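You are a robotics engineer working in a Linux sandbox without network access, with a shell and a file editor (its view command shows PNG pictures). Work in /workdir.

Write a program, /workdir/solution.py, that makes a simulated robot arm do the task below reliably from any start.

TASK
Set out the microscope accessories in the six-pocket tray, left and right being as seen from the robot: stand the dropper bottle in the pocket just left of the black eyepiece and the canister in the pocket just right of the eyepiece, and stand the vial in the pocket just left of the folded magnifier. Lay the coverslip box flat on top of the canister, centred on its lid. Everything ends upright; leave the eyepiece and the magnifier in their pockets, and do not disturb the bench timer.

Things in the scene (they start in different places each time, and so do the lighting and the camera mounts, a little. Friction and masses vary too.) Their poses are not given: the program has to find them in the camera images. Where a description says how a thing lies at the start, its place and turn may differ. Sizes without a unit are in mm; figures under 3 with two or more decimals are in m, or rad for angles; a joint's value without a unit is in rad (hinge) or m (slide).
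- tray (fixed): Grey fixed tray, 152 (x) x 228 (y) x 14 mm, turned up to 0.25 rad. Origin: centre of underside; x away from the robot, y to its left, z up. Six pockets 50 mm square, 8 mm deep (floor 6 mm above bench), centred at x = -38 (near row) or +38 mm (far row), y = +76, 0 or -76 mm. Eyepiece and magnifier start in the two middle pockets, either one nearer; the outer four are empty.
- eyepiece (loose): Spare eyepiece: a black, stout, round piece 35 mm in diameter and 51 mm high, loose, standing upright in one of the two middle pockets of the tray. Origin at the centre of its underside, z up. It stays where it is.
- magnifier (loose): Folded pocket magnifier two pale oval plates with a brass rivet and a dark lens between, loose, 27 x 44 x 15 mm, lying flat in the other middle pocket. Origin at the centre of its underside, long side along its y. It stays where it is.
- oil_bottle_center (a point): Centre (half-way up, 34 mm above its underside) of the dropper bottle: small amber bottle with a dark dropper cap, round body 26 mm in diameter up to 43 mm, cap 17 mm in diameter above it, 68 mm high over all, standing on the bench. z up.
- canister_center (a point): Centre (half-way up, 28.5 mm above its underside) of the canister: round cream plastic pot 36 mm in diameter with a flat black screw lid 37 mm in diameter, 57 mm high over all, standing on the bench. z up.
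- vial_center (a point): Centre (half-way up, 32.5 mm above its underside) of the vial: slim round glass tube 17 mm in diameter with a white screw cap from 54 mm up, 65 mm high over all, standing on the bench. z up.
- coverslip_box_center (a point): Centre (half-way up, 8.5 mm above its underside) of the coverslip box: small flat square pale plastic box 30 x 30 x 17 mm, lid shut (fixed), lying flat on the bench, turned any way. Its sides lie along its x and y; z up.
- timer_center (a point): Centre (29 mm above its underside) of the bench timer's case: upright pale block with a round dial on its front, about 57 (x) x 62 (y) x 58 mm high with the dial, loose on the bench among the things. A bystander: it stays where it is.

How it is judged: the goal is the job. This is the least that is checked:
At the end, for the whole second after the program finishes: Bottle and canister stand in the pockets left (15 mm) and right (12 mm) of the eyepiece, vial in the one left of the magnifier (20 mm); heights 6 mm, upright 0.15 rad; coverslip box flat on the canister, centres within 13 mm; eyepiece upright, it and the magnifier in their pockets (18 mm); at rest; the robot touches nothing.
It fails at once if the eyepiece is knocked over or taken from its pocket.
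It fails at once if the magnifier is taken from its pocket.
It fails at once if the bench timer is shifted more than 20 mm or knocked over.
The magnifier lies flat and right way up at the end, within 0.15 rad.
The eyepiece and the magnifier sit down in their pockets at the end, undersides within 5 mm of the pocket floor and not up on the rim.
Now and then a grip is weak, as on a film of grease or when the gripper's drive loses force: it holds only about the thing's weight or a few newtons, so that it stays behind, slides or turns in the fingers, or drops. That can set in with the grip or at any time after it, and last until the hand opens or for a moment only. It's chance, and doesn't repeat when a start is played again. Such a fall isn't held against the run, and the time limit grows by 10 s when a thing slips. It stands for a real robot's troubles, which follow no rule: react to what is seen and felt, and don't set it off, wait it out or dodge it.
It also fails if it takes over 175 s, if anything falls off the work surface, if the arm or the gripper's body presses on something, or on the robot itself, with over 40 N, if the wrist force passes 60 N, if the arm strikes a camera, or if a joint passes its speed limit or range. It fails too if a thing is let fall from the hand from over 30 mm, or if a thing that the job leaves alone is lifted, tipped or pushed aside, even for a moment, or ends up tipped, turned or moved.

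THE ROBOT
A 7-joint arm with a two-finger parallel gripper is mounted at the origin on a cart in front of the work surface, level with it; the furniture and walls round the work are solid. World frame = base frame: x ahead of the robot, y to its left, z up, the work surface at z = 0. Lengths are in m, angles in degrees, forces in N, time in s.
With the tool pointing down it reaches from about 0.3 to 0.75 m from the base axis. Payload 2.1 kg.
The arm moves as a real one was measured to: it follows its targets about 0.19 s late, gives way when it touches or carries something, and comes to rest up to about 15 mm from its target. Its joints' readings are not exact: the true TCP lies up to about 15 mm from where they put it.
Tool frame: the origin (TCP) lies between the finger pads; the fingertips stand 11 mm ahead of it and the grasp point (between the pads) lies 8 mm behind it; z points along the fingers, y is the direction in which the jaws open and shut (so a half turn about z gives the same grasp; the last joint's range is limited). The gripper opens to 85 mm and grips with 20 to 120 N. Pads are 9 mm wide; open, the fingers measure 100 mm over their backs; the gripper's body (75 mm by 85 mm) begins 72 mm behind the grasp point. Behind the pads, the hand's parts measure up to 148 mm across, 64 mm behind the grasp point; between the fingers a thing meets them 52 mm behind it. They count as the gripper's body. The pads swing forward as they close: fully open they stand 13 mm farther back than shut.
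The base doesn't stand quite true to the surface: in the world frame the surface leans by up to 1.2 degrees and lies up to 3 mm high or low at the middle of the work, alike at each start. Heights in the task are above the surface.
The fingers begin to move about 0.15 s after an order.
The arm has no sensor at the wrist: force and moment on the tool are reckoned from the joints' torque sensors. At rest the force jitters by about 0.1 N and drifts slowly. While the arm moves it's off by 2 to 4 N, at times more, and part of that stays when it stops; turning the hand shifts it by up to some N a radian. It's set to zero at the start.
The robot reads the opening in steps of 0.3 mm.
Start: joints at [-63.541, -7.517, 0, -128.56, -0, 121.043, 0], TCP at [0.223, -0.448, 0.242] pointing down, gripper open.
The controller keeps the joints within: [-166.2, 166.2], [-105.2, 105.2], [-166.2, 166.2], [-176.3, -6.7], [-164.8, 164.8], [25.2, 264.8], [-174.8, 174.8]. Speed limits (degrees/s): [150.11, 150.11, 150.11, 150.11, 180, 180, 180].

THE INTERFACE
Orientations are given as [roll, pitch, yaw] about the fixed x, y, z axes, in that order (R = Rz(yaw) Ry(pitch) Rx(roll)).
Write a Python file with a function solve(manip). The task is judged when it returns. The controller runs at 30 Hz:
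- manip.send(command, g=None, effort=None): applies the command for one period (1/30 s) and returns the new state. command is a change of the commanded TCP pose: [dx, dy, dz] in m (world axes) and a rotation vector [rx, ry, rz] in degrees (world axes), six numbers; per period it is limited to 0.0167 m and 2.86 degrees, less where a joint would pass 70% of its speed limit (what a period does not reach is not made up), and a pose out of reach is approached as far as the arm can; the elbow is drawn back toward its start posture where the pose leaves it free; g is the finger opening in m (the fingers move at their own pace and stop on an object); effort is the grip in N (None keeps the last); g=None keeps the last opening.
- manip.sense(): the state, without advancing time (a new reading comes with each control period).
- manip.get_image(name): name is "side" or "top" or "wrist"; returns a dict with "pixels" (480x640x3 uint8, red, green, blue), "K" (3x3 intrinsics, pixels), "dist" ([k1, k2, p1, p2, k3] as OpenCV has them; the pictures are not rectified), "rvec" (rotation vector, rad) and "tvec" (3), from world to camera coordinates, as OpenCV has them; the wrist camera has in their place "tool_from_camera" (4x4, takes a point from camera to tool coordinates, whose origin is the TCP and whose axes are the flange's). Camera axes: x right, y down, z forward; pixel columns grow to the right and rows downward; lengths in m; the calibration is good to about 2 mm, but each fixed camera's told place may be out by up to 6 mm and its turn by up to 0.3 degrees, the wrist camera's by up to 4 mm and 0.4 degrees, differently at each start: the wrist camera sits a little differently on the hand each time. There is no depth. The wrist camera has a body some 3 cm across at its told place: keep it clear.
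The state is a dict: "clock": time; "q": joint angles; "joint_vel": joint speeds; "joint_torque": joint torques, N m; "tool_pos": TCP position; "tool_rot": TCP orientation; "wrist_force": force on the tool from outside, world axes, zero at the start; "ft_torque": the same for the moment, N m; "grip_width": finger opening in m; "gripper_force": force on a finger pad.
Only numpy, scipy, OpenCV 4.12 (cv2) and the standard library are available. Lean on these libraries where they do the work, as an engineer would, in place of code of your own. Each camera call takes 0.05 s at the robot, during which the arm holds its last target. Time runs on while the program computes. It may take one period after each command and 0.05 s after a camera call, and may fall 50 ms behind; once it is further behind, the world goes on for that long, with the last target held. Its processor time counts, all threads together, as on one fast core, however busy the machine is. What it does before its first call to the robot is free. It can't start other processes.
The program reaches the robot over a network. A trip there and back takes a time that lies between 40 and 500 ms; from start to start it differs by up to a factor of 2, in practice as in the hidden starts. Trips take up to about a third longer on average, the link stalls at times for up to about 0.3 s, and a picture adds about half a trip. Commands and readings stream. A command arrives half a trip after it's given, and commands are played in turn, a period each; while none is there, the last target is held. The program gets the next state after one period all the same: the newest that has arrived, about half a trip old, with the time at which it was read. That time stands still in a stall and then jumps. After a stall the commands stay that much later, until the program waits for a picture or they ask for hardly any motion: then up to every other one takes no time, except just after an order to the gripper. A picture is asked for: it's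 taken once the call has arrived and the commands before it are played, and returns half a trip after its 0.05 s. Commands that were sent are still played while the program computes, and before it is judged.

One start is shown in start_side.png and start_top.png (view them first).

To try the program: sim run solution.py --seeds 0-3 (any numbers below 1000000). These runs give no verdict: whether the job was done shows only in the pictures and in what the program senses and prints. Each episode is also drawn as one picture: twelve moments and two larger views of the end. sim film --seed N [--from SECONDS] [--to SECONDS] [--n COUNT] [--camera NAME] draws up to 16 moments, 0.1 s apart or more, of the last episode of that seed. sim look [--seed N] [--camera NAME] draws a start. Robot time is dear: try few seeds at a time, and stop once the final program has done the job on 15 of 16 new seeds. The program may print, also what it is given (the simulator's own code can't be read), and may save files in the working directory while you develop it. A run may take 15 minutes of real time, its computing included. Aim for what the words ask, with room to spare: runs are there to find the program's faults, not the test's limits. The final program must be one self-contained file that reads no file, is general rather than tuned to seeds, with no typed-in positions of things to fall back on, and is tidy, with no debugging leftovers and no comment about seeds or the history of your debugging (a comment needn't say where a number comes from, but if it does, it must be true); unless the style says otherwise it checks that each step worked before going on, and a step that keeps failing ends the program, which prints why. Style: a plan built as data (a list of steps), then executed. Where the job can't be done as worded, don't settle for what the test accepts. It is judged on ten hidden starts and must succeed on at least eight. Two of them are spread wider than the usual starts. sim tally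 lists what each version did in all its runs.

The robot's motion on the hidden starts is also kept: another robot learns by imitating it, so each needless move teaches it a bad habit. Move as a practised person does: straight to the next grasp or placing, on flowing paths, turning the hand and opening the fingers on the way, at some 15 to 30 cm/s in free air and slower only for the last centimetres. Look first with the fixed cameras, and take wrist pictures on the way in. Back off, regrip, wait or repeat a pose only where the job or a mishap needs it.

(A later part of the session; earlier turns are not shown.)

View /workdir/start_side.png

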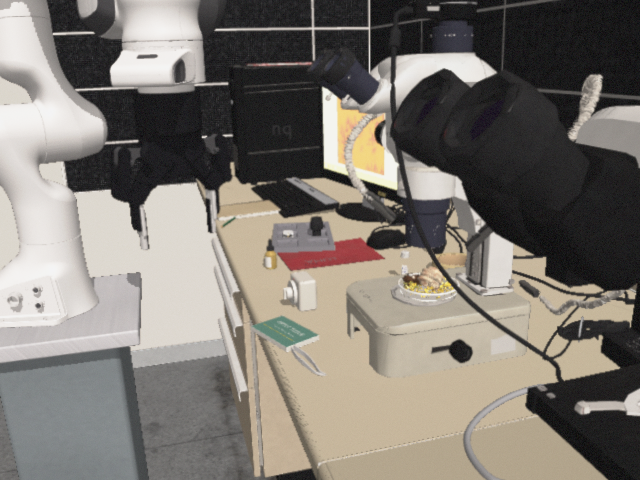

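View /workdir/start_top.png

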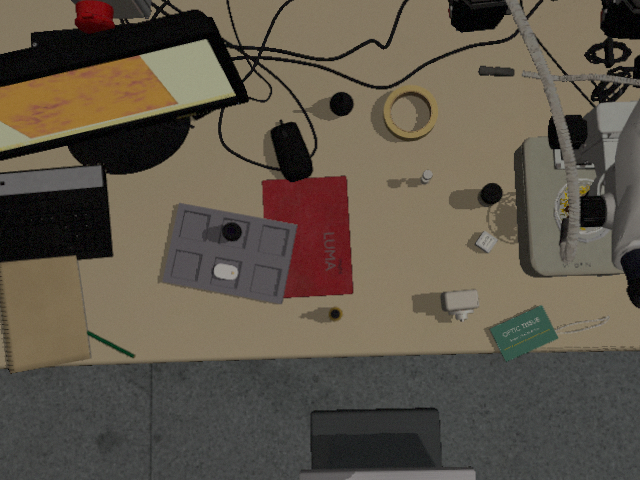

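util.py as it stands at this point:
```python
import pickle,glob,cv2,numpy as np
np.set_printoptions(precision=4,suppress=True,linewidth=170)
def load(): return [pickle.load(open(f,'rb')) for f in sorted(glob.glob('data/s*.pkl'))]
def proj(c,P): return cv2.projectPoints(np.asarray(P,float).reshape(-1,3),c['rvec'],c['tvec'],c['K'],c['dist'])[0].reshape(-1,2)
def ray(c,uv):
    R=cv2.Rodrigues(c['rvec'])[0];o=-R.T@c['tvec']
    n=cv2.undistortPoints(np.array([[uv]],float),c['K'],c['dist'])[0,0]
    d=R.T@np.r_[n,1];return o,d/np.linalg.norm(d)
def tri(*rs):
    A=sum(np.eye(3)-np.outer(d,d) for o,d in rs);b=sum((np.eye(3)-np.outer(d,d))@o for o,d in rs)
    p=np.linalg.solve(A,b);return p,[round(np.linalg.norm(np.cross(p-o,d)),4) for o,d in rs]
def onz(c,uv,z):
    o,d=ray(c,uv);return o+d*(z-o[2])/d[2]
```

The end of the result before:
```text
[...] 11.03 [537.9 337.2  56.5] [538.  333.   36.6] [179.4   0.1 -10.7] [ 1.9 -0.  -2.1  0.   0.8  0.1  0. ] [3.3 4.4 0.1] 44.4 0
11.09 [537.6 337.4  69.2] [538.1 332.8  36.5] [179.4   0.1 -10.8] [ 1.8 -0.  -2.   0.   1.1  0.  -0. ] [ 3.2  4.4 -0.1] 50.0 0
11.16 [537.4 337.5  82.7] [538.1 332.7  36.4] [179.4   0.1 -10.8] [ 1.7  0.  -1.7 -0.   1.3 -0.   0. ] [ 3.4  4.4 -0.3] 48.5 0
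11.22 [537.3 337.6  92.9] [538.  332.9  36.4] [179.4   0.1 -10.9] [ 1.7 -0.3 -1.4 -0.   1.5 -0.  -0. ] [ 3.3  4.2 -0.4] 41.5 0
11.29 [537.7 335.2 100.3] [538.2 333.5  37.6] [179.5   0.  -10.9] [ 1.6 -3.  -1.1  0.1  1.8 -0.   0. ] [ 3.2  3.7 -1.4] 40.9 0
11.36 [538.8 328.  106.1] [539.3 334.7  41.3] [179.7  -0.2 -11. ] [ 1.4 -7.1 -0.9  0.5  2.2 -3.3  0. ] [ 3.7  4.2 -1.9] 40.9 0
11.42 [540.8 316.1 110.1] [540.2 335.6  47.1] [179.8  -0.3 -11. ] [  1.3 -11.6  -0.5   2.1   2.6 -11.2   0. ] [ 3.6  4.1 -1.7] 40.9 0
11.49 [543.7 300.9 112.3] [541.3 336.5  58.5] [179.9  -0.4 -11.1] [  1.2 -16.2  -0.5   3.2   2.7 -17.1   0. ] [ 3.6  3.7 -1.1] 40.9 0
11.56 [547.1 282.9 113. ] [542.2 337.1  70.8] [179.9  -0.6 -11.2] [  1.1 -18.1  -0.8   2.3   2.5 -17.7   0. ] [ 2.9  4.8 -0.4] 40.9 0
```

```bash
cd /workdir; which gcc cc g++ clang; python3 - <<'E'
from util import *
log,pics=pickle.load(open('data/ex1.pkl','rb'))
for i in list(range(0,420,14))+list(range(420,730,14)):
    s=log[i][2];print(i,'%.2f'%s['clock'],np.round(s['q'],2),np.round(s['joint_vel'],1),np.round(s['joint_torque'],1))
E
```

```text
0 0.78 [ -63.54   -7.37    0.   -128.55   -0.    121.04    0.  ] [-0.   0.1  0.  -0.  -0.   0.  -0. ] [ -0.1 -26.6  -0.2  23.4   0.7   2.4  -0. ]
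14 1.24 [ -63.54   -7.37    0.06 -128.57   -0.    121.04    0.  ] [-0.  -0.   1.4 -0.6 -0.   0.   0. ] [  1.  -26.9   0.7  22.7   0.8   2.4  -0.1]
28 1.71 [ -61.28   -9.12    2.75 -131.79    0.03  121.16    0.54] [ 11.2 -11.4  10.  -15.    1.2   2.1   5.8] [  2.1 -28.1   1.2  23.3   1.9   3.3   0.4]
42 2.17 [ -53.21  -15.61    9.21 -140.21    2.59  123.12    4.87] [ 22.3 -12.   16.1 -16.1   7.6   5.3  12.6] [  1.2 -22.9  -0.9  24.1   1.8   3.7   0.5]
56 2.63 [ -43.28  -18.02   15.37 -144.31    5.23  125.53   10.79] [18.2  0.1  8.6 -2.6  2.7  4.3 11.2] [  0.5 -19.7  -2.7  23.6   1.8   3.6   0.4]
70 3.11 [ -37.75  -17.95   16.6  -144.69    5.47  126.57   13.95] [ 4.2  0.7 -0.2  0.  -0.   0.9  2.4] [  0.4 -18.7  -4.2  23.7   1.4   3.7   0.5]
84 3.58 [ -35.62  -17.66   14.58 -144.69    5.47  126.73   14.28] [ 4.9  0.5 -5.1 -0.   0.   0.1  0.7] [  1.2 -19.2  -3.1  23.9   0.7   3.9   0.5]
98 4.32 [ -33.38  -17.45   12.44 -144.69    5.42  126.88   14.84] [ 3.5  1.3 -2.6 -0.  -1.   2.   3.9] [  1.3 -19.3  -2.6  24.3   0.1   3.9   0.5]
112 4.79 [ -30.7   -11.55   12.45 -141.51    3.66  130.39   23.7 ] [ 6.8 28.8  3.3 20.7 -8.   9.2 34.8] [  1.3 -21.7  -0.5  26.1   0.1   4.3   0.6]
126 5.25 [ -26.57    5.1    13.18 -127.89   -1.1   132.83   41.45] [ 9.1 35.3 -0.1 32.2 -8.7  0.4 33.1] [  1.1 -32.5   0.2  24.2  -0.1   3.8   0.4]
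140 5.72 [ -22.72   14.95   11.28 -118.38   -2.71  132.84   49.2 ] [ 4.6  5.3 -4.6  5.8 -0.   0.   2.3] [  0.7 -38.7   1.1  23.5  -0.    2.8   0.4]
154 6.99 [ -20.07   15.32    8.54 -117.73   -2.71  132.84   49.35] [-0.  0. -0.  0. -0.  0.  0.] [  0.2 -38.9   0.1  24.    0.5   2.9   0.4]
168 7.46 [ -19.58   15.55    8.02 -117.73   -2.71  132.84   49.35] [ 2.9  3.6 -3.   0.   0.   0.6  0. ] [  0.6 -37.    0.4  22.2   0.6   3.3   0.3]
182 7.92 [ -18.33   18.51    6.7  -117.73   -2.71  135.19   49.35] [ 2.2  1.3 -2.3 -0.  -0.   1.3  0. ] [ -0.2 -40.3  -0.3  22.1   0.5   3.1   0.4]
196 8.39 [ -17.37   18.54    5.74 -117.73   -2.71  135.32   49.35] [ 1.8  0.  -1.8 -0.  -0.   0.1 -0. ] [ -0.1 -40.   -0.4  22.1   0.9   3.1   0.3]
210 8.86 [ -16.53   18.54    4.93 -117.63   -2.71  135.34   49.35] [ 1.6  0.  -1.6  0.2  0.  -0.  -0. ] [ -0.2 -39.8  -0.6  22.6   1.1   3.1   0.3]
224 9.32 [ -15.88   18.54    4.27 -117.55   -2.71  135.34   49.35] [ 1.5  0.1 -1.3  1.2 -0.   0.1  0. ] [  0.  -39.4  -0.5  22.9   1.4   3.    0.3]
238 9.79 [ -15.31   18.58    3.75 -117.32   -2.56  135.34   49.35] [ 0.8  0.1 -0.9 -0.   0.3 -0.   0. ] [  0.4 -39.9  -0.1  23.1   1.5   3.1   0.2]
252 10.26 [ -14.91   18.59    3.28 -117.31   -2.37  135.34   49.35] [ 0.8 -0.  -0.9 -0.   0.4  0.  -0. ] [  0.4 -39.8  -0.2  22.2   1.4   3.    0.1]
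266 10.72 [ -14.53   18.59    2.9  -117.31   -2.22  135.34   49.35] [ 0.7  0.  -0.8  0.   0.3 -0.  -0. ] [  0.2 -39.8  -0.4  21.7   1.5   2.9   0. ]
280 11.19 [ -14.25   18.59    2.57 -117.31   -2.09  135.34   49.35] [ 0.7  0.  -0.5  0.   0.3 -0.   0. ] [  0.3 -40.   -0.5  21.6   1.4   3.    0.1]
294 11.66 [ -14.03   18.59    2.29 -117.42   -1.99  135.34   49.35] [ 0.4 -0.  -0.6 -0.3  0.2 -0.  -0. ] [  0.2 -40.4  -0.7  21.2   1.4   3.   -0. ]
308 12.12 [ -13.8    18.59    2.09 -117.44   -1.9   135.34   49.35] [ 0.8 -0.  -0.2 -0.1  0.2  0.  -0. ] [  0.6 -40.5  -0.3  20.9   1.4   2.9   0. ]
322 12.58 [ -13.42   18.59    1.97 -117.49   -1.8   135.34   49.35] [ 0.2  0.  -0.4  0.   0.1  0.   0. ] [  0.2 -40.6  -0.7  21.3   1.4   3.1   0.1]
336 13.06 [ -13.08   18.59    1.87 -117.53   -1.71  135.34   49.35] [ 1.1  0.  -0.3 -0.1  0.2 -0.  -0. ] [  0.3 -40.5  -0.6  20.9   1.4   3.    0.2]
350 13.53 [ -12.95   18.59    1.66 -117.54   -1.66  135.34   49.35] [-0.  -0.  -1.1 -0.   0.   0.1  0. ] [ -0.  -40.6  -0.9  21.4   1.5   3.2   0.1]
364 13.99 [ -12.95   18.59    1.47 -117.54   -1.63  135.34   49.35] [ 0. -0. -0. -0.  0. -0.  0.] [  0.3 -40.7  -0.6  21.2   1.5   3.1   0. ]
378 14.45 [ -12.95   18.59    1.23 -117.54   -1.62  135.34   49.35] [ 0.   0.  -0.2 -0.1  0.1 -0.1  0. ] [  0.4 -40.7  -0.4  21.5   1.5   3.2  -0.1]
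392 14.93 [ -12.95   18.59    1.16 -117.54   -1.6   135.34   49.35] [-0. -0. -1. -0.  0. -0.  0.] [ -0.1 -40.7  -0.7  21.6   1.5   3.2  -0.2]
406 15.67 [ -12.95   18.59    0.99 -117.54   -1.59  135.34   49.35] [-0.  0.  0.  0.  0. -0. -0.] [  0.2 -40.7  -0.5  21.8   1.5   3.2  -0.3]
420 16.13 [ -13.03   18.55    0.96 -117.69   -1.59  135.36   45.26] [ -1.7  -1.3  -0.   -2.9   0.    0.6 -33.1] [ -2.  -42.5  -1.1  21.5   1.1   3.5  -0.5]
434 16.60 [ -16.87   14.41    1.95 -122.84   -1.59  136.12   15.95] [-11.3 -14.    3.5 -15.5   0.1   1.5 -71. ] [ -0.4 -40.2   1.   22.9   1.2   4.2   0.1]
448 17.07 [ -20.1     9.29    2.72 -128.49   -1.59  136.69  -10.51] [ -3.7  -7.7  -0.   -8.3  -0.    0.9 -36.3] [  1.2 -36.4   2.5  23.1   1.9   4.6  -0. ]
462 17.52 [ -20.48    8.      2.72 -129.93   -1.59  136.94  -15.92] [-0.  -0.1  0.  -0.3  0.   0.2 -1.1] [  2.3 -36.6   3.1  23.6   2.2   4.7  -0.1]
476 18.59 [ -20.48    8.      2.72 -129.95   -1.59  136.97  -16.07] [-0.  0. -0. -0. -0.  0. -0.] [  2.9 -36.7   2.9  23.8   2.3   4.7  -0.1]
490 19.06 [ -18.22    8.01    3.69 -129.5    -1.51  137.04  -14.25] [12.4  0.8  6.4  5.8 -0.   0.  17.1] [  4.9 -34.7   4.9  25.6   2.1   4.1   0.7]
504 19.52 [ -10.86   12.4     6.57 -121.98   -1.51  135.32   -4.3 ] [15.7 15.   3.5 22.7 -0.  -7.9 19.1] [  1.2 -37.4   2.1  26.    0.7   3.7   0.7]
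518 19.99 [  -6.68   17.37    6.9  -114.7    -1.51  132.75    0.25] [ 1.   3.7 -0.   4.9  0.  -1.7  1.2] [  1.  -40.7   1.3  26.4   0.4   4.    0.7]
532 20.73 [  -5.65   17.74    5.74 -114.15   -1.51  132.5     0.29] [ 1.3  0.  -1.2  0.   0.   0.   0.1] [  1.3 -41.    1.3  26.6   0.8   3.9   0.7]
546 21.20 [  -5.15   17.74    5.4  -114.14   -1.51  132.5     0.36] [ 3.2 -0.  -0.6 -0.  -0.  -0.   2.2] [  2.6 -40.8   2.2  26.5   0.9   3.9   0.7]
560 21.67 [   0.16   17.81    5.63 -113.99   -1.51  132.43    5.84] [18.2  1.2  3.3  2.2  0.  -0.9 21.2] [  2.7 -42.    3.8  27.5   0.6   4.1   0.7]
574 22.13 [   9.32   19.98    7.43 -110.56   -2.1   131.14   16.9 ] [18.7  7.8  2.4 12.  -2.3 -4.4 21.8] [  0.3 -42.9   2.1  27.7   0.1   4.2   0.7]
588 22.60 [  15.27   23.36    7.68 -105.49   -2.63  129.34   23.23] [ 4.5  4.4 -0.   6.3 -0.  -2.1  4.3] [ -1.  -44.8   0.3  27.4   0.    4.1   0.7]
602 23.06 [  16.1    23.99    6.91 -104.55   -2.63  129.     23.56] [ 2.   0.  -2.4  0.2  0.  -0.1 -0. ] [  0.4 -45.    1.   27.5   0.5   4.1   0.6]
616 24.34 [  17.18   23.99    5.8  -104.49   -2.63  128.99   23.56] [ 1.2  0.1 -0.9  0.4 -0.  -0.2 -0. ] [  0.7 -45.1   0.9  27.6   0.8   4.2   0.4]
630 24.80 [  19.55   26.33    6.16 -100.77   -2.78  127.65   17.87] [  7.9  12.8   5.2  19.4  -3.3  -6.8 -29.2] [  0.6 -45.7   2.4  28.2  -0.3   4.3  -0. ]
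644 25.27 [ 23.67  34.97   8.8  -87.78  -5.26 122.94   2.35] [  8.2  18.4   2.3  27.9  -3.5 -10.2 -27.9] [ -0.1 -51.5   3.7  29.2   0.3   5.    0.2]
658 25.73 [ 25.38  39.51   8.86 -80.89  -5.59 120.48  -3.74] [ 0.8  2.  -1.6  3.5  0.  -1.3 -3. ] [  1.  -52.7   3.3  28.8   0.8   4.9   0.2]
672 26.48 [ 26.76  39.65   7.08 -80.4   -5.59 120.3   -4.31] [ 0.4  0.  -0.4  0.1  0.  -0.  -0.1] [  0.9 -52.9   2.7  29.1   1.8   5.    0.1]
686 26.92 [ 27.68  39.65   5.87 -80.4   -4.48 120.3   -2.67] [ 6.  -0.  -6.5 -0.3  6.2 -0.  25.1] [  2.3 -54.8   3.1  27.4   2.1   5.4   1.2]
700 27.41 [ 31.7   37.26   2.37 -84.63  -1.89 121.26  16.13] [  8.2  -9.5  -8.9 -15.9   7.3   6.9  56.7] [  1.2 -54.8   0.5  25.6   1.7   5.2   1. ]
714 27.88 [ 38.52  30.41  -2.71 -96.08   1.05 125.56  51.56] [ 12.  -13.9  -7.7 -21.8   3.1   7.2  62.4] [ -3.2 -50.3  -4.7  24.9   1.1   4.5   0.6]
728 28.35 [  40.27   27.08   -3.88 -101.18    1.43  127.23   64.23] [ 0.  -1.3 -0.2 -2.2 -0.   1.   3.7] [ -1.6 -48.3  -3.2  23.9   1.1   4.    0.6]
which: no gcc in (/usr/local/sbin:/usr/local/bin:/usr/sbin:/usr/bin:/sbin:/bin)
which: no cc in (/usr/local/sbin:/usr/local/bin:/usr/sbin:/usr/bin:/sbin:/bin)
which: no g++ in (/usr/local/sbin:/usr/local/bin:/usr/sbin:/usr/bin:/sbin:/bin)
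which: no clang in (/usr/local/sbin:/usr/local/bin:/usr/sbin:/usr/bin:/sbin:/bin)
```

```bash
cd /workdir; cat > sysid.py <<'E'
from util import *
from scipy.spatial.transform import Rotation as Rot
from scipy.ndimage import median_filter
from scipy.optimize import least_squares
DH=[(0,.333,0),(0,0,-90),(0,.316,90),(.0825,0,90),(-.0825,.384,-90),(0,0,90),(.088,.2874,90)]
L=[]
for a,d,al in DH:
    T=np.eye(4);T[:3,:3]=Rot.from_euler('x',al,degrees=True).as_matrix();T[:3,3]=[a,0,0]+T[:3,2]*d;L.append(T)
def kin(q):
    T=np.eye(4);Z=[];P=[]
    for l,t in zip(L,q):
        c,s=np.cos(t),np.sin(t);T=T@l@np.array([[c,-s,0,0],[s,c,0,0],[0,0,1,0],[0,0,0,1]]);Z.append(T[:3,2]);P.append(T[:3,3])
    Z=np.array(Z);return T,np.vstack([np.cross(Z,T[:3,3]-np.array(P)).T,Z.T])
Q0=np.radians([-63.541,-7.517,0,-128.56,0,121.043,0])
def runs():
    out=[]
    log,pics=pickle.load(open('data/ex1.pkl','rb'))
    P=np.array([pics[0][2]['tool_pos']]+[l[0] for l in log]);R=Rot.from_quat([log[0][1]]+[l[1] for l in log])
    out.append((np.c_[np.diff(P,axis=0),(R[1:]*R[:-1].inv()).as_rotvec()],[l[2] for l in log],[p[1] for p in pics]))
    for f in sorted(glob.glob('data/r00[01].pkl')):
        d=pickle.load(open(f,'rb'));C=np.array([l[0] for l in d['log']]);C[:,3:]=np.radians(C[:,3:]);out.append((C,[l[2] for l in d['log']],[p[1] for p in d['pics']]))
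    return out
def targets(C,q0,k,mode):
    q=q0.copy();out=[];T,J=kin(q);G=T.copy()
    for c in C:
        G[:3,3]+=c[:3];G[:3,:3]=cv2.Rodrigues(c[3:].copy())[0]@G[:3,:3]
        e=np.r_[G[:3,3]-T[:3,3],cv2.Rodrigues(G[:3,:3]@T[:3,:3].T)[0].ravel()]
        Ji=np.linalg.pinv(J);z=(Q0-q)*mode*k
        q=q+Ji@e+z-Ji@J@z;T,J=kin(q)
        e=np.r_[G[:3,3]-T[:3,3],cv2.Rodrigues(G[:3,:3]@T[:3,:3].T)[0].ravel()];q=q+Ji@e;T,J=kin(q);out.append(q)
    return np.array(out)
if __name__=='__main__':
  for C,S,pi in runs():
    q=np.radians([s['q'] for s in S]);c=np.array([s['clock'] for s in S])
    print('stalls',[(i,round(x,2)) for i,x in enumerate(np.diff(c)) if x>.07 and i+1 not in pi])
    for mode in ([0,0,1,0,0,0,0],[0,0,1,0,1,0,0],[0,1,1,1,1,1,0]):
      for k in (.01,.015,.02,.025,.03):
        qd=targets(C,q[0],k,np.array(mode));print(mode,k,np.degrees(np.sqrt(np.mean((qd[:-11]-q[11:])**2,0))))
E
python3 sysid.py
```

```text
stalls [(430, np.float64(0.09)), (691, np.float64(0.23))]
[0, 0, 1, 0, 0, 0, 0] 0.01 [5.8767 1.4633 6.3673 1.8846 3.1879 1.3036 3.5348]
[0, 0, 1, 0, 0, 0, 0] 0.015 [2.9705 1.386  3.2513 1.8743 1.8033 1.2639 2.8446]
[0, 0, 1, 0, 0, 0, 0] 0.02 [1.2637 1.3501 1.4136 1.8687 1.1674 1.2467 2.5213]
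[0, 0, 1, 0, 0, 0, 0] 0.025 [0.5534 1.3287 0.5336 1.8651 0.9818 1.2367 2.3572]
[0, 0, 1, 0, 0, 0, 0] 0.03 [1.1007 1.3145 1.0622 1.8626 1.0392 1.2302 2.2721]
[0, 0, 1, 0, 1, 0, 0] 0.01 [4.6625 1.4285 5.012  1.8799 2.493  1.2802 3.1484]
[0, 0, 1, 0, 1, 0, 0] 0.015 [2.0234 1.3626 2.1695 1.8702 1.3472 1.2488 2.5713]
[0, 0, 1, 0, 1, 0, 0] 0.02 [0.724  1.3304 0.6956 1.865  1.0084 1.2345 2.328 ]
[0, 0, 1, 0, 1, 0, 0] 0.025 [1.0415 1.3116 1.0034 1.8618 1.0758 1.2265 2.2229]
[0, 0, 1, 0, 1, 0, 0] 0.03 [1.7331 1.2996 1.7591 1.8597 1.2485 1.2215 2.1832]
[0, 1, 1, 1, 1, 1, 0] 0.01 [4.124  1.4107 4.3874 1.8769 2.1506 1.2668 2.9427]
[0, 1, 1, 1, 1, 1, 0] 0.015 [1.6925 1.3488 1.7619 1.8675 1.1918 1.2392 2.4319]
[0, 1, 1, 1, 1, 1, 0] 0.02 [0.8421 1.3187 0.8027 1.8627 1.0524 1.2268 2.237 ]
[0, 1, 1, 1, 1, 1, 0] 0.025 [1.3764 1.3018 1.4044 1.8598 1.2094 1.2203 2.1677]
[0, 1, 1, 1, 1, 1, 0] 0.03 [2.0237 1.2918 2.1067 1.8581 1.399  1.2166 2.1546]
stalls [(434, np.float64(0.09)), (736, np.float64(0.24)), (818, np.float64(0.21))]
[0, 0, 1, 0, 0, 0, 0] 0.01 [ 9.405   1.9137 10.6472  2.2585  6.9483  1.6244  4.1939]
[0, 0, 1, 0, 0, 0, 0] 0.015 [5.7591 1.7251 6.539  2.2273 4.3492 1.4712 2.8233]
[0, 0, 1, 0, 0, 0, 0] 0.02 [4.0212 1.6762 4.5814 2.2157 3.1353 1.4371 2.284 ]
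[0, 0, 1, 0, 0, 0, 0] 0.025 [3.2523 1.658  3.7291 2.2096 2.6439 1.4276 2.1212]
[0, 0, 1, 0, 0, 0, 0] 0.03 [3.0478 1.6488 3.5093 2.2059 2.5455 1.4247 2.1208]
[0, 0, 1, 0, 1, 0, 0] 0.01 [5.2709 1.7507 5.8206 2.2123 3.8666 1.3156 2.7173]
[0, 0, 1, 0, 1, 0, 0] 0.015 [2.5411 1.678  2.5905 2.1931 1.8365 1.2591 1.992 ]
[0, 0, 1, 0, 1, 0, 0] 0.02 [1.4003 1.6559 1.179  2.1844 1.1204 1.2454 1.8884]
[0, 0, 1, 0, 1, 0, 0] 0.025 [1.4046 1.6464 1.3443 2.1793 1.2665 1.2411 1.9696]
[0, 0, 1, 0, 1, 0, 0] 0.03 [1.8732 1.6414 2.0043 2.176  1.6327 1.2396 2.0892]
[0, 1, 1, 1, 1, 1, 0] 0.01 [4.0235 1.7273 4.3259 2.2061 2.9249 1.3018 2.3589]
[0, 1, 1, 1, 1, 1, 0] 0.015 [1.8124 1.6742 1.601  2.1904 1.3422 1.2637 1.9257]
[0, 1, 1, 1, 1, 1, 0] 0.02 [1.1548 1.6551 0.8186 2.183  1.1164 1.2529 1.9341]
[0, 1, 1, 1, 1, 1, 0] 0.025 [1.5243 1.646  1.5353 2.1786 1.4668 1.2486 2.0414]
[0, 1, 1, 1, 1, 1, 0] 0.03 [2.0725 1.6407 2.2517 2.1758 1.8432 1.246  2.1587]
stalls []
[0, 0, 1, 0, 0, 0, 0] 0.01 [6.1693 1.9353 6.4904 1.8569 3.9133 1.1568 2.883 ]
[0, 0, 1, 0, 0, 0, 0] 0.015 [3.4674 1.8817 3.6761 1.8441 2.3823 1.1288 2.0298]
[0, 0, 1, 0, 0, 0, 0] 0.02 [1.8641 1.8588 1.9929 1.8375 1.5449 1.1197 1.6367]
[0, 0, 1, 0, 0, 0, 0] 0.025 [1.0232 1.8459 1.0687 1.8335 1.1712 1.1166 1.4852]
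[0, 0, 1, 0, 0, 0, 0] 0.03 [1.0849 1.8373 1.0567 1.8309 1.1345 1.1158 1.4575]
[0, 0, 1, 0, 1, 0, 0] 0.01 [4.2253 1.9008 4.4413 1.8476 2.7839 1.1327 2.2255]
[0, 0, 1, 0, 1, 0, 0] 0.015 [1.9678 1.8646 2.0528 1.8376 1.5524 1.1166 1.6205]
[0, 0, 1, 0, 1, 0, 0] 0.02 [0.8047 1.8477 0.7268 1.8324 1.056  1.1118 1.4258]
[0, 0, 1, 0, 1, 0, 0] 0.025 [0.9517 1.8372 0.8127 1.8291 1.0405 1.1104 1.4043]
[0, 0, 1, 0, 1, 0, 0] 0.03 [1.5763 1.8298 1.4918 1.8269 1.2224 1.1102 1.448 ]
[0, 1, 1, 1, 1, 1, 0] 0.01 [3.5945 1.8925 3.778  1.8453 2.4444 1.1285 2.05  ]
[0, 1, 1, 1, 1, 1, 0] 0.015 [1.4778 1.8608 1.527  1.8362 1.3781 1.1158 1.5553]
[0, 1, 1, 1, 1, 1, 0] 0.02 [0.6352 1.8451 0.4928 1.8314 1.0765 1.1124 1.4335]
[0, 1, 1, 1, 1, 1, 0] 0.025 [1.1921 1.835  1.0993 1.8284 1.1826 1.1116 1.4495]
[0, 1, 1, 1, 1, 1, 0] 0.03 [1.8541 1.8277 1.802  1.8264 1.3981 1.1118 1.5096]
```

```bash
cd /workdir; cat > sysid2.py <<'E'
from sysid import *
import sys
h=1/120
def prep(mode,k):
  out=[]
  for C,S,pi in runs():
    q=np.radians([s['q'] for s in S]);c=np.array([s['clock'] for s in S]);n=len(c)
    qd=targets(C,q[0],k,np.array(mode));cuts=sorted(set([0]+pi+[n]));off=c-np.arange(n)/30;w=np.ones(n)
    for a,b in zip(cuts,cuts[1:]):
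        off[a:b]=np.median(off[a+3:b]) if b-a>4 else off[b-1]
        st=[i for i in range(a+4,b-1) if c[i+1]-c[i]>.07]
        if st: w[st[0]-8:b]=0
    out.append((qd,q,c,off+np.arange(n)/30,w))
  return out
def sim(P,run,ri):
    qd,q,c,tp,w=run;B=len(P)
    tau,mu,b,vis=P[:,:7],P[:,7:14],P[:,14:21],0
    delay=P[:,21+ri];ts=np.arange(c[0],c[-1]+h,h)
    U=np.stack([np.stack([np.interp(ts-d,tp,qd[:,j]) for j in range(7)],1) for d in delay],1)
    x=np.tile(q[0],(B,1));v=0*x;X=[];den=mu+h*tau+h*h;b=np.radians(b)
    for u in U:
        f=mu*v+h*(u-x);v=np.sign(f)*np.maximum(abs(f)-h*b,0)/den;x=x+h*v;X.append(x)
    return np.array(X)[np.round((c-c[0])/h).astype(int)]
def res(P,R): return np.concatenate([(np.degrees(sim(P,r,i)-r[1][:,None])*r[4][:,None,None]).transpose(1,0,2).reshape(len(P),-1) for i,r in enumerate(R)],1)
if __name__=='__main__':
 for mode,k in [([0,1,1,1,1,1,0],.018),([0,1,1,1,1,1,0],.019),([0,1,1,1,1,1,0],.02),([0,0,1,0,1,0,0],.02),([0,0,1,0,1,0,0],.022)]:
  R=prep(mode,k);p0=np.r_[[.15]*7,[.005]*7,[.3]*7,.2,.2,.25];st=np.r_[[.002]*7,[.0002]*7,[.01]*7,[.002]*3]
  def jac(p): r=res(np.vstack([p,p+np.diag(st)]),R);return ((r[1:]-r[0])/st[:,None]).T
  o=least_squares(lambda p:res(p[None],R)[0],p0,jac,x_scale=st,bounds=(0,9),max_nfev=12,loss='soft_l1',f_scale=.2)
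  print(mode,k,o.cost,o.x[:21].reshape(3,7),o.x[21:],np.sqrt((o.fun.reshape(-1,7)**2).mean(0)),sep='\n')
E
python3 sysid2.py
```

```text
[0, 1, 1, 1, 1, 1, 0]
0.018
1134.652347425142
[[0.1171 0.212  0.0907 0.203  0.1623 0.1263 0.1378]
 [0.014  0.0084 0.     0.0117 0.     0.0165 0.0008]
 [0.185  0.8235 0.1725 1.2106 1.1528 1.0362 1.2648]]
[0.1947 0.2078 0.2503]
[0.7013 0.4553 0.6917 0.496  0.4371 0.5579 0.6639]
[0, 1, 1, 1, 1, 1, 0]
0.019
978.1885103600483
[[0.1047 0.2088 0.0693 0.1998 0.1477 0.1233 0.1351]
 [0.0131 0.0078 0.     0.011  0.     0.0159 0.001 ]
 [0.3741 0.8105 0.3773 1.207  1.2109 1.0415 1.2287]]
[0.199  0.2107 0.2539]
[0.5607 0.4589 0.531  0.4959 0.3362 0.5509 0.6512]
[0, 1, 1, 1, 1, 1, 0]
0.02
879.5509718990709
[[0.0927 0.2045 0.0549 0.1956 0.1378 0.1189 0.1306]
 [0.0123 0.0069 0.0027 0.0101 0.     0.0151 0.0015]
 [0.5771 0.7983 0.5533 1.2046 1.2435 1.0505 1.222 ]]
[0.2033 0.2154 0.2584]
[0.4702 0.4624 0.44   0.4951 0.2892 0.5448 0.6463]
[0, 0, 1, 0, 1, 0, 0]
0.02
1202.2171009937633
[[0.1212 0.2055 0.0793 0.1967 0.1513 0.1198 0.1266]
 [0.0149 0.0069 0.     0.0103 0.     0.0153 0.    ]
 [0.0936 0.8227 0.1189 1.205  1.0854 1.0431 1.3579]]
[0.2026 0.214  0.2575]
[0.7894 0.4555 0.8097 0.4966 0.4818 0.552  0.6571]
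[0, 0, 1, 0, 1, 0, 0]
0.022
918.209614516883
[[0.0935 0.1982 0.0446 0.1896 0.126  0.1132 0.1226]
 [0.0098 0.0054 0.0055 0.0087 0.     0.014  0.0003]
 [0.565  0.7999 0.5469 1.2001 1.1816 1.0538 1.2218]]
[0.2113 0.2213 0.2651]
[0.6005 0.4629 0.6164 0.4958 0.3038 0.5405 0.6355]
```

```bash
cd /workdir; cat > sysid3.py <<'E'
from sysid2 import *
MS=[4.97,.647,3.229,3.588,1.226,1.667,1.9];IN=[.02,.02,.03,.025,.025,.004,.012]
CM=np.array([(0,0,-.048),(0,-.029,0),(.0275,.039,-.0665),(-.053,.104,.0275),(-.012,.041,-.038),(.06,-.014,-.01),(0,0,.13-.2874)])
def dyn(q):
    T=np.eye(4);Z=[];P=[];M=np.zeros((7,7))
    for i,(l,t) in enumerate(zip(L,q)):
        c,s=np.cos(t),np.sin(t);T=T@l@np.array([[c,-s,0,0],[s,c,0,0],[0,0,1,0],[0,0,0,1]]);Z.append(T[:3,2]);P.append(T[:3,3])
        Jv=np.cross(Z,T[:3,:3]@CM[i]+T[:3,3]-np.array(P));M[:i+1,:i+1]+=MS[i]*Jv@Jv.T+IN[i]*np.array(Z)@np.array(Z).T
    Z=np.array(Z);return M,np.cross(Z,T[:3,3]-np.array(P)),Z,np.cross(Z,T[:3,2])
h=1/60
def sim(P,run,ri,DY):
    qd,q,c,tp,w=run;B=len(P);E=np.eye(7)
    kq,kd,f,arm=P[:,:7],P[:,7:14],P[:,14:21],P[:,21:28];kx,kr,dx,dr,back=[P[:,28+i,None,None] for i in range(5)]
    ts=np.arange(c[0],c[-1]+2*h,h);idx=np.clip(np.searchsorted(c,ts),0,len(c)-1)
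    U=np.stack([np.stack([np.interp(ts-d,tp,qd[:,j]) for j in range(7)],1) for d in P[:,33+ri]],1)
    x=np.tile(q[0],(B,1));v=0*x;X=[];fr=0*x
    for u,i in zip(U,idx):
        M,Jv,Jw,Jz=DY[i];Jv=Jv-back*Jz;G=Jv@Jv.transpose(0,2,1);W=Jw@Jw.T
        Kp=kq[:,None]*E+kx*G+kr*W;Kd=kd[:,None]*E+dx*G+dr*W;Mm=M+arm[:,None]*E
        A=Mm/h+Kd+h*Kp*.5;b=(Mm@v[...,None]/h+Kp@(u-x)[...,None])[...,0];Ai=np.linalg.inv(A);v0=v
        v=(Ai@(b+fr)[...,None])[...,0]
        for it in range(3):
            for j in range(7):
                n=np.clip(fr[:,j]-v[:,j]/Ai[:,j,j],-f[:,j],f[:,j]);v=v+Ai[:,j]*(n-fr[:,j])[:,None];fr[:,j]=n
        x=x+h*v;X.append(x)
    X=np.array(X);t=(c-c[0])/h;i=t.astype(int);a=(t-i)[:,None,None];return X[i]*(1-a)+X[i+1]*a
if __name__=='__main__':
  mode,k=eval(sys.argv[1]),float(sys.argv[2])
  R=prep(mode,k);DY=[[dyn(q) for q in r[1]] for r in R]
  def res(P): return np.concatenate([(np.degrees(sim(P,r,i,DY[i])-r[1][:,None])*r[4][:,None,None]).transpose(1,0,2).reshape(len(P),-1) for i,r in enumerate(R)],1)
  p0=np.r_[40,30,50,25,35,25,10,4,6,5,5,3,2,1,[.8]*4,.6,.4,.3,[.15]*7,400,15,37,2,.15,.2,.2,.25];st=p0*.02
  def F(p): return np.r_[res(p[None])[0],(p-p0)/p0*.7]
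  def jac(p): r=res(np.vstack([p,p+np.diag(st)]));return np.vstack([((r[1:]-r[0])/st[:,None]).T,np.diag(.7/p0)])
  o=least_squares(F,p0,jac,x_scale=st,bounds=(0,9e3),max_nfev=16,loss='soft_l1',f_scale=.2)
  print(mode,k,o.cost,o.x[:28].reshape(4,7),o.x[28:],np.sqrt((o.fun[:-36].reshape(-1,7)**2).mean(0)),sep='\n');np.save('data/p_%s.npy'%k,o.x)
E
export OMP_NUM_THREADS=1; for k in .02 .021 .022; do python3 sysid3.py [0,1,1,1,1,1,0] $k > s$k.txt & done; python3 sysid3.py [0,0,1,0,1,0,0] .0235; wait; cat s.*.txt
```

```text
[0, 0, 1, 0, 1, 0, 0]
0.0235
490.30001566800024
[[37.6332 48.8971 39.9764  8.4111 39.8811 33.7605  9.174 ]
 [ 6.7435 12.0295  4.2378  3.1087  4.8824  4.3865  1.2332]
 [ 0.3956  0.8406  0.7292  0.8514  1.0236  0.6908  0.3961]
 [ 0.4049  0.4925  0.1101  0.0292  0.1724  0.2483  0.0874]]
[455.592   15.3628  52.3886   2.3676   0.1757   0.1998   0.2094   0.2577]
[0.4973 0.3927 0.5046 0.2265 0.2134 0.2147 0.5381]
[0, 1, 1, 1, 1, 1, 0]
0.02
532.0748550984032
[[68.3378 56.4453 67.2568  9.4638 56.2192 33.9065 14.927 ]
 [10.6761 14.1643  4.0851  3.2892  8.7764  4.695   2.106 ]
 [ 0.3152  0.9423  1.0367  0.8836  1.4739  0.74    0.6816]
 [ 0.7596  0.6725  0.0927  0.0921  0.0214  0.2955  0.1691]]
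[453.0901  24.2621  56.8817   3.8631   0.1618   0.1896   0.2024   0.2494]
[0.4351 0.3912 0.4151 0.228  0.1905 0.2239 0.5664]
[0, 1, 1, 1, 1, 1, 0]
0.021
505.8978203562934
[[78.8982 43.2188 98.8886 26.4023 63.7308 41.257  15.0374]
 [ 9.635  10.5289  4.8184  6.3743  6.6127  4.2004  1.7871]
 [ 0.7409  0.8836  1.6175  1.2275  1.7181  0.9556  0.6935]
 [ 0.1559  0.1542  0.148   0.1439  0.1328  0.198   0.1215]]
[491.7647  26.7643  43.7472   3.3288   0.1571   0.2203   0.2323   0.2781]
[0.3902 0.4023 0.3659 0.2572 0.207  0.2276 0.5861]
[0, 1, 1, 1, 1, 1, 0]
0.022
504.5024496391792
[[58.4588 45.0173 68.2392 21.4523 52.5747 43.6534 16.8985]
 [ 9.4725 11.4931  5.7866  5.8004  5.0793  4.8256  2.0228]
 [ 0.6188  0.8716  1.4257  1.1866  1.5097  0.9825  0.6991]
 [ 0.6113  0.1622  0.1474  0.1426  0.1379  0.2695  0.1146]]
[543.9123  26.6705  50.1271   3.6085   0.1665   0.2163   0.2276   0.2742]
[0.3802 0.4071 0.3845 0.2432 0.2453 0.2254 0.5815]
```

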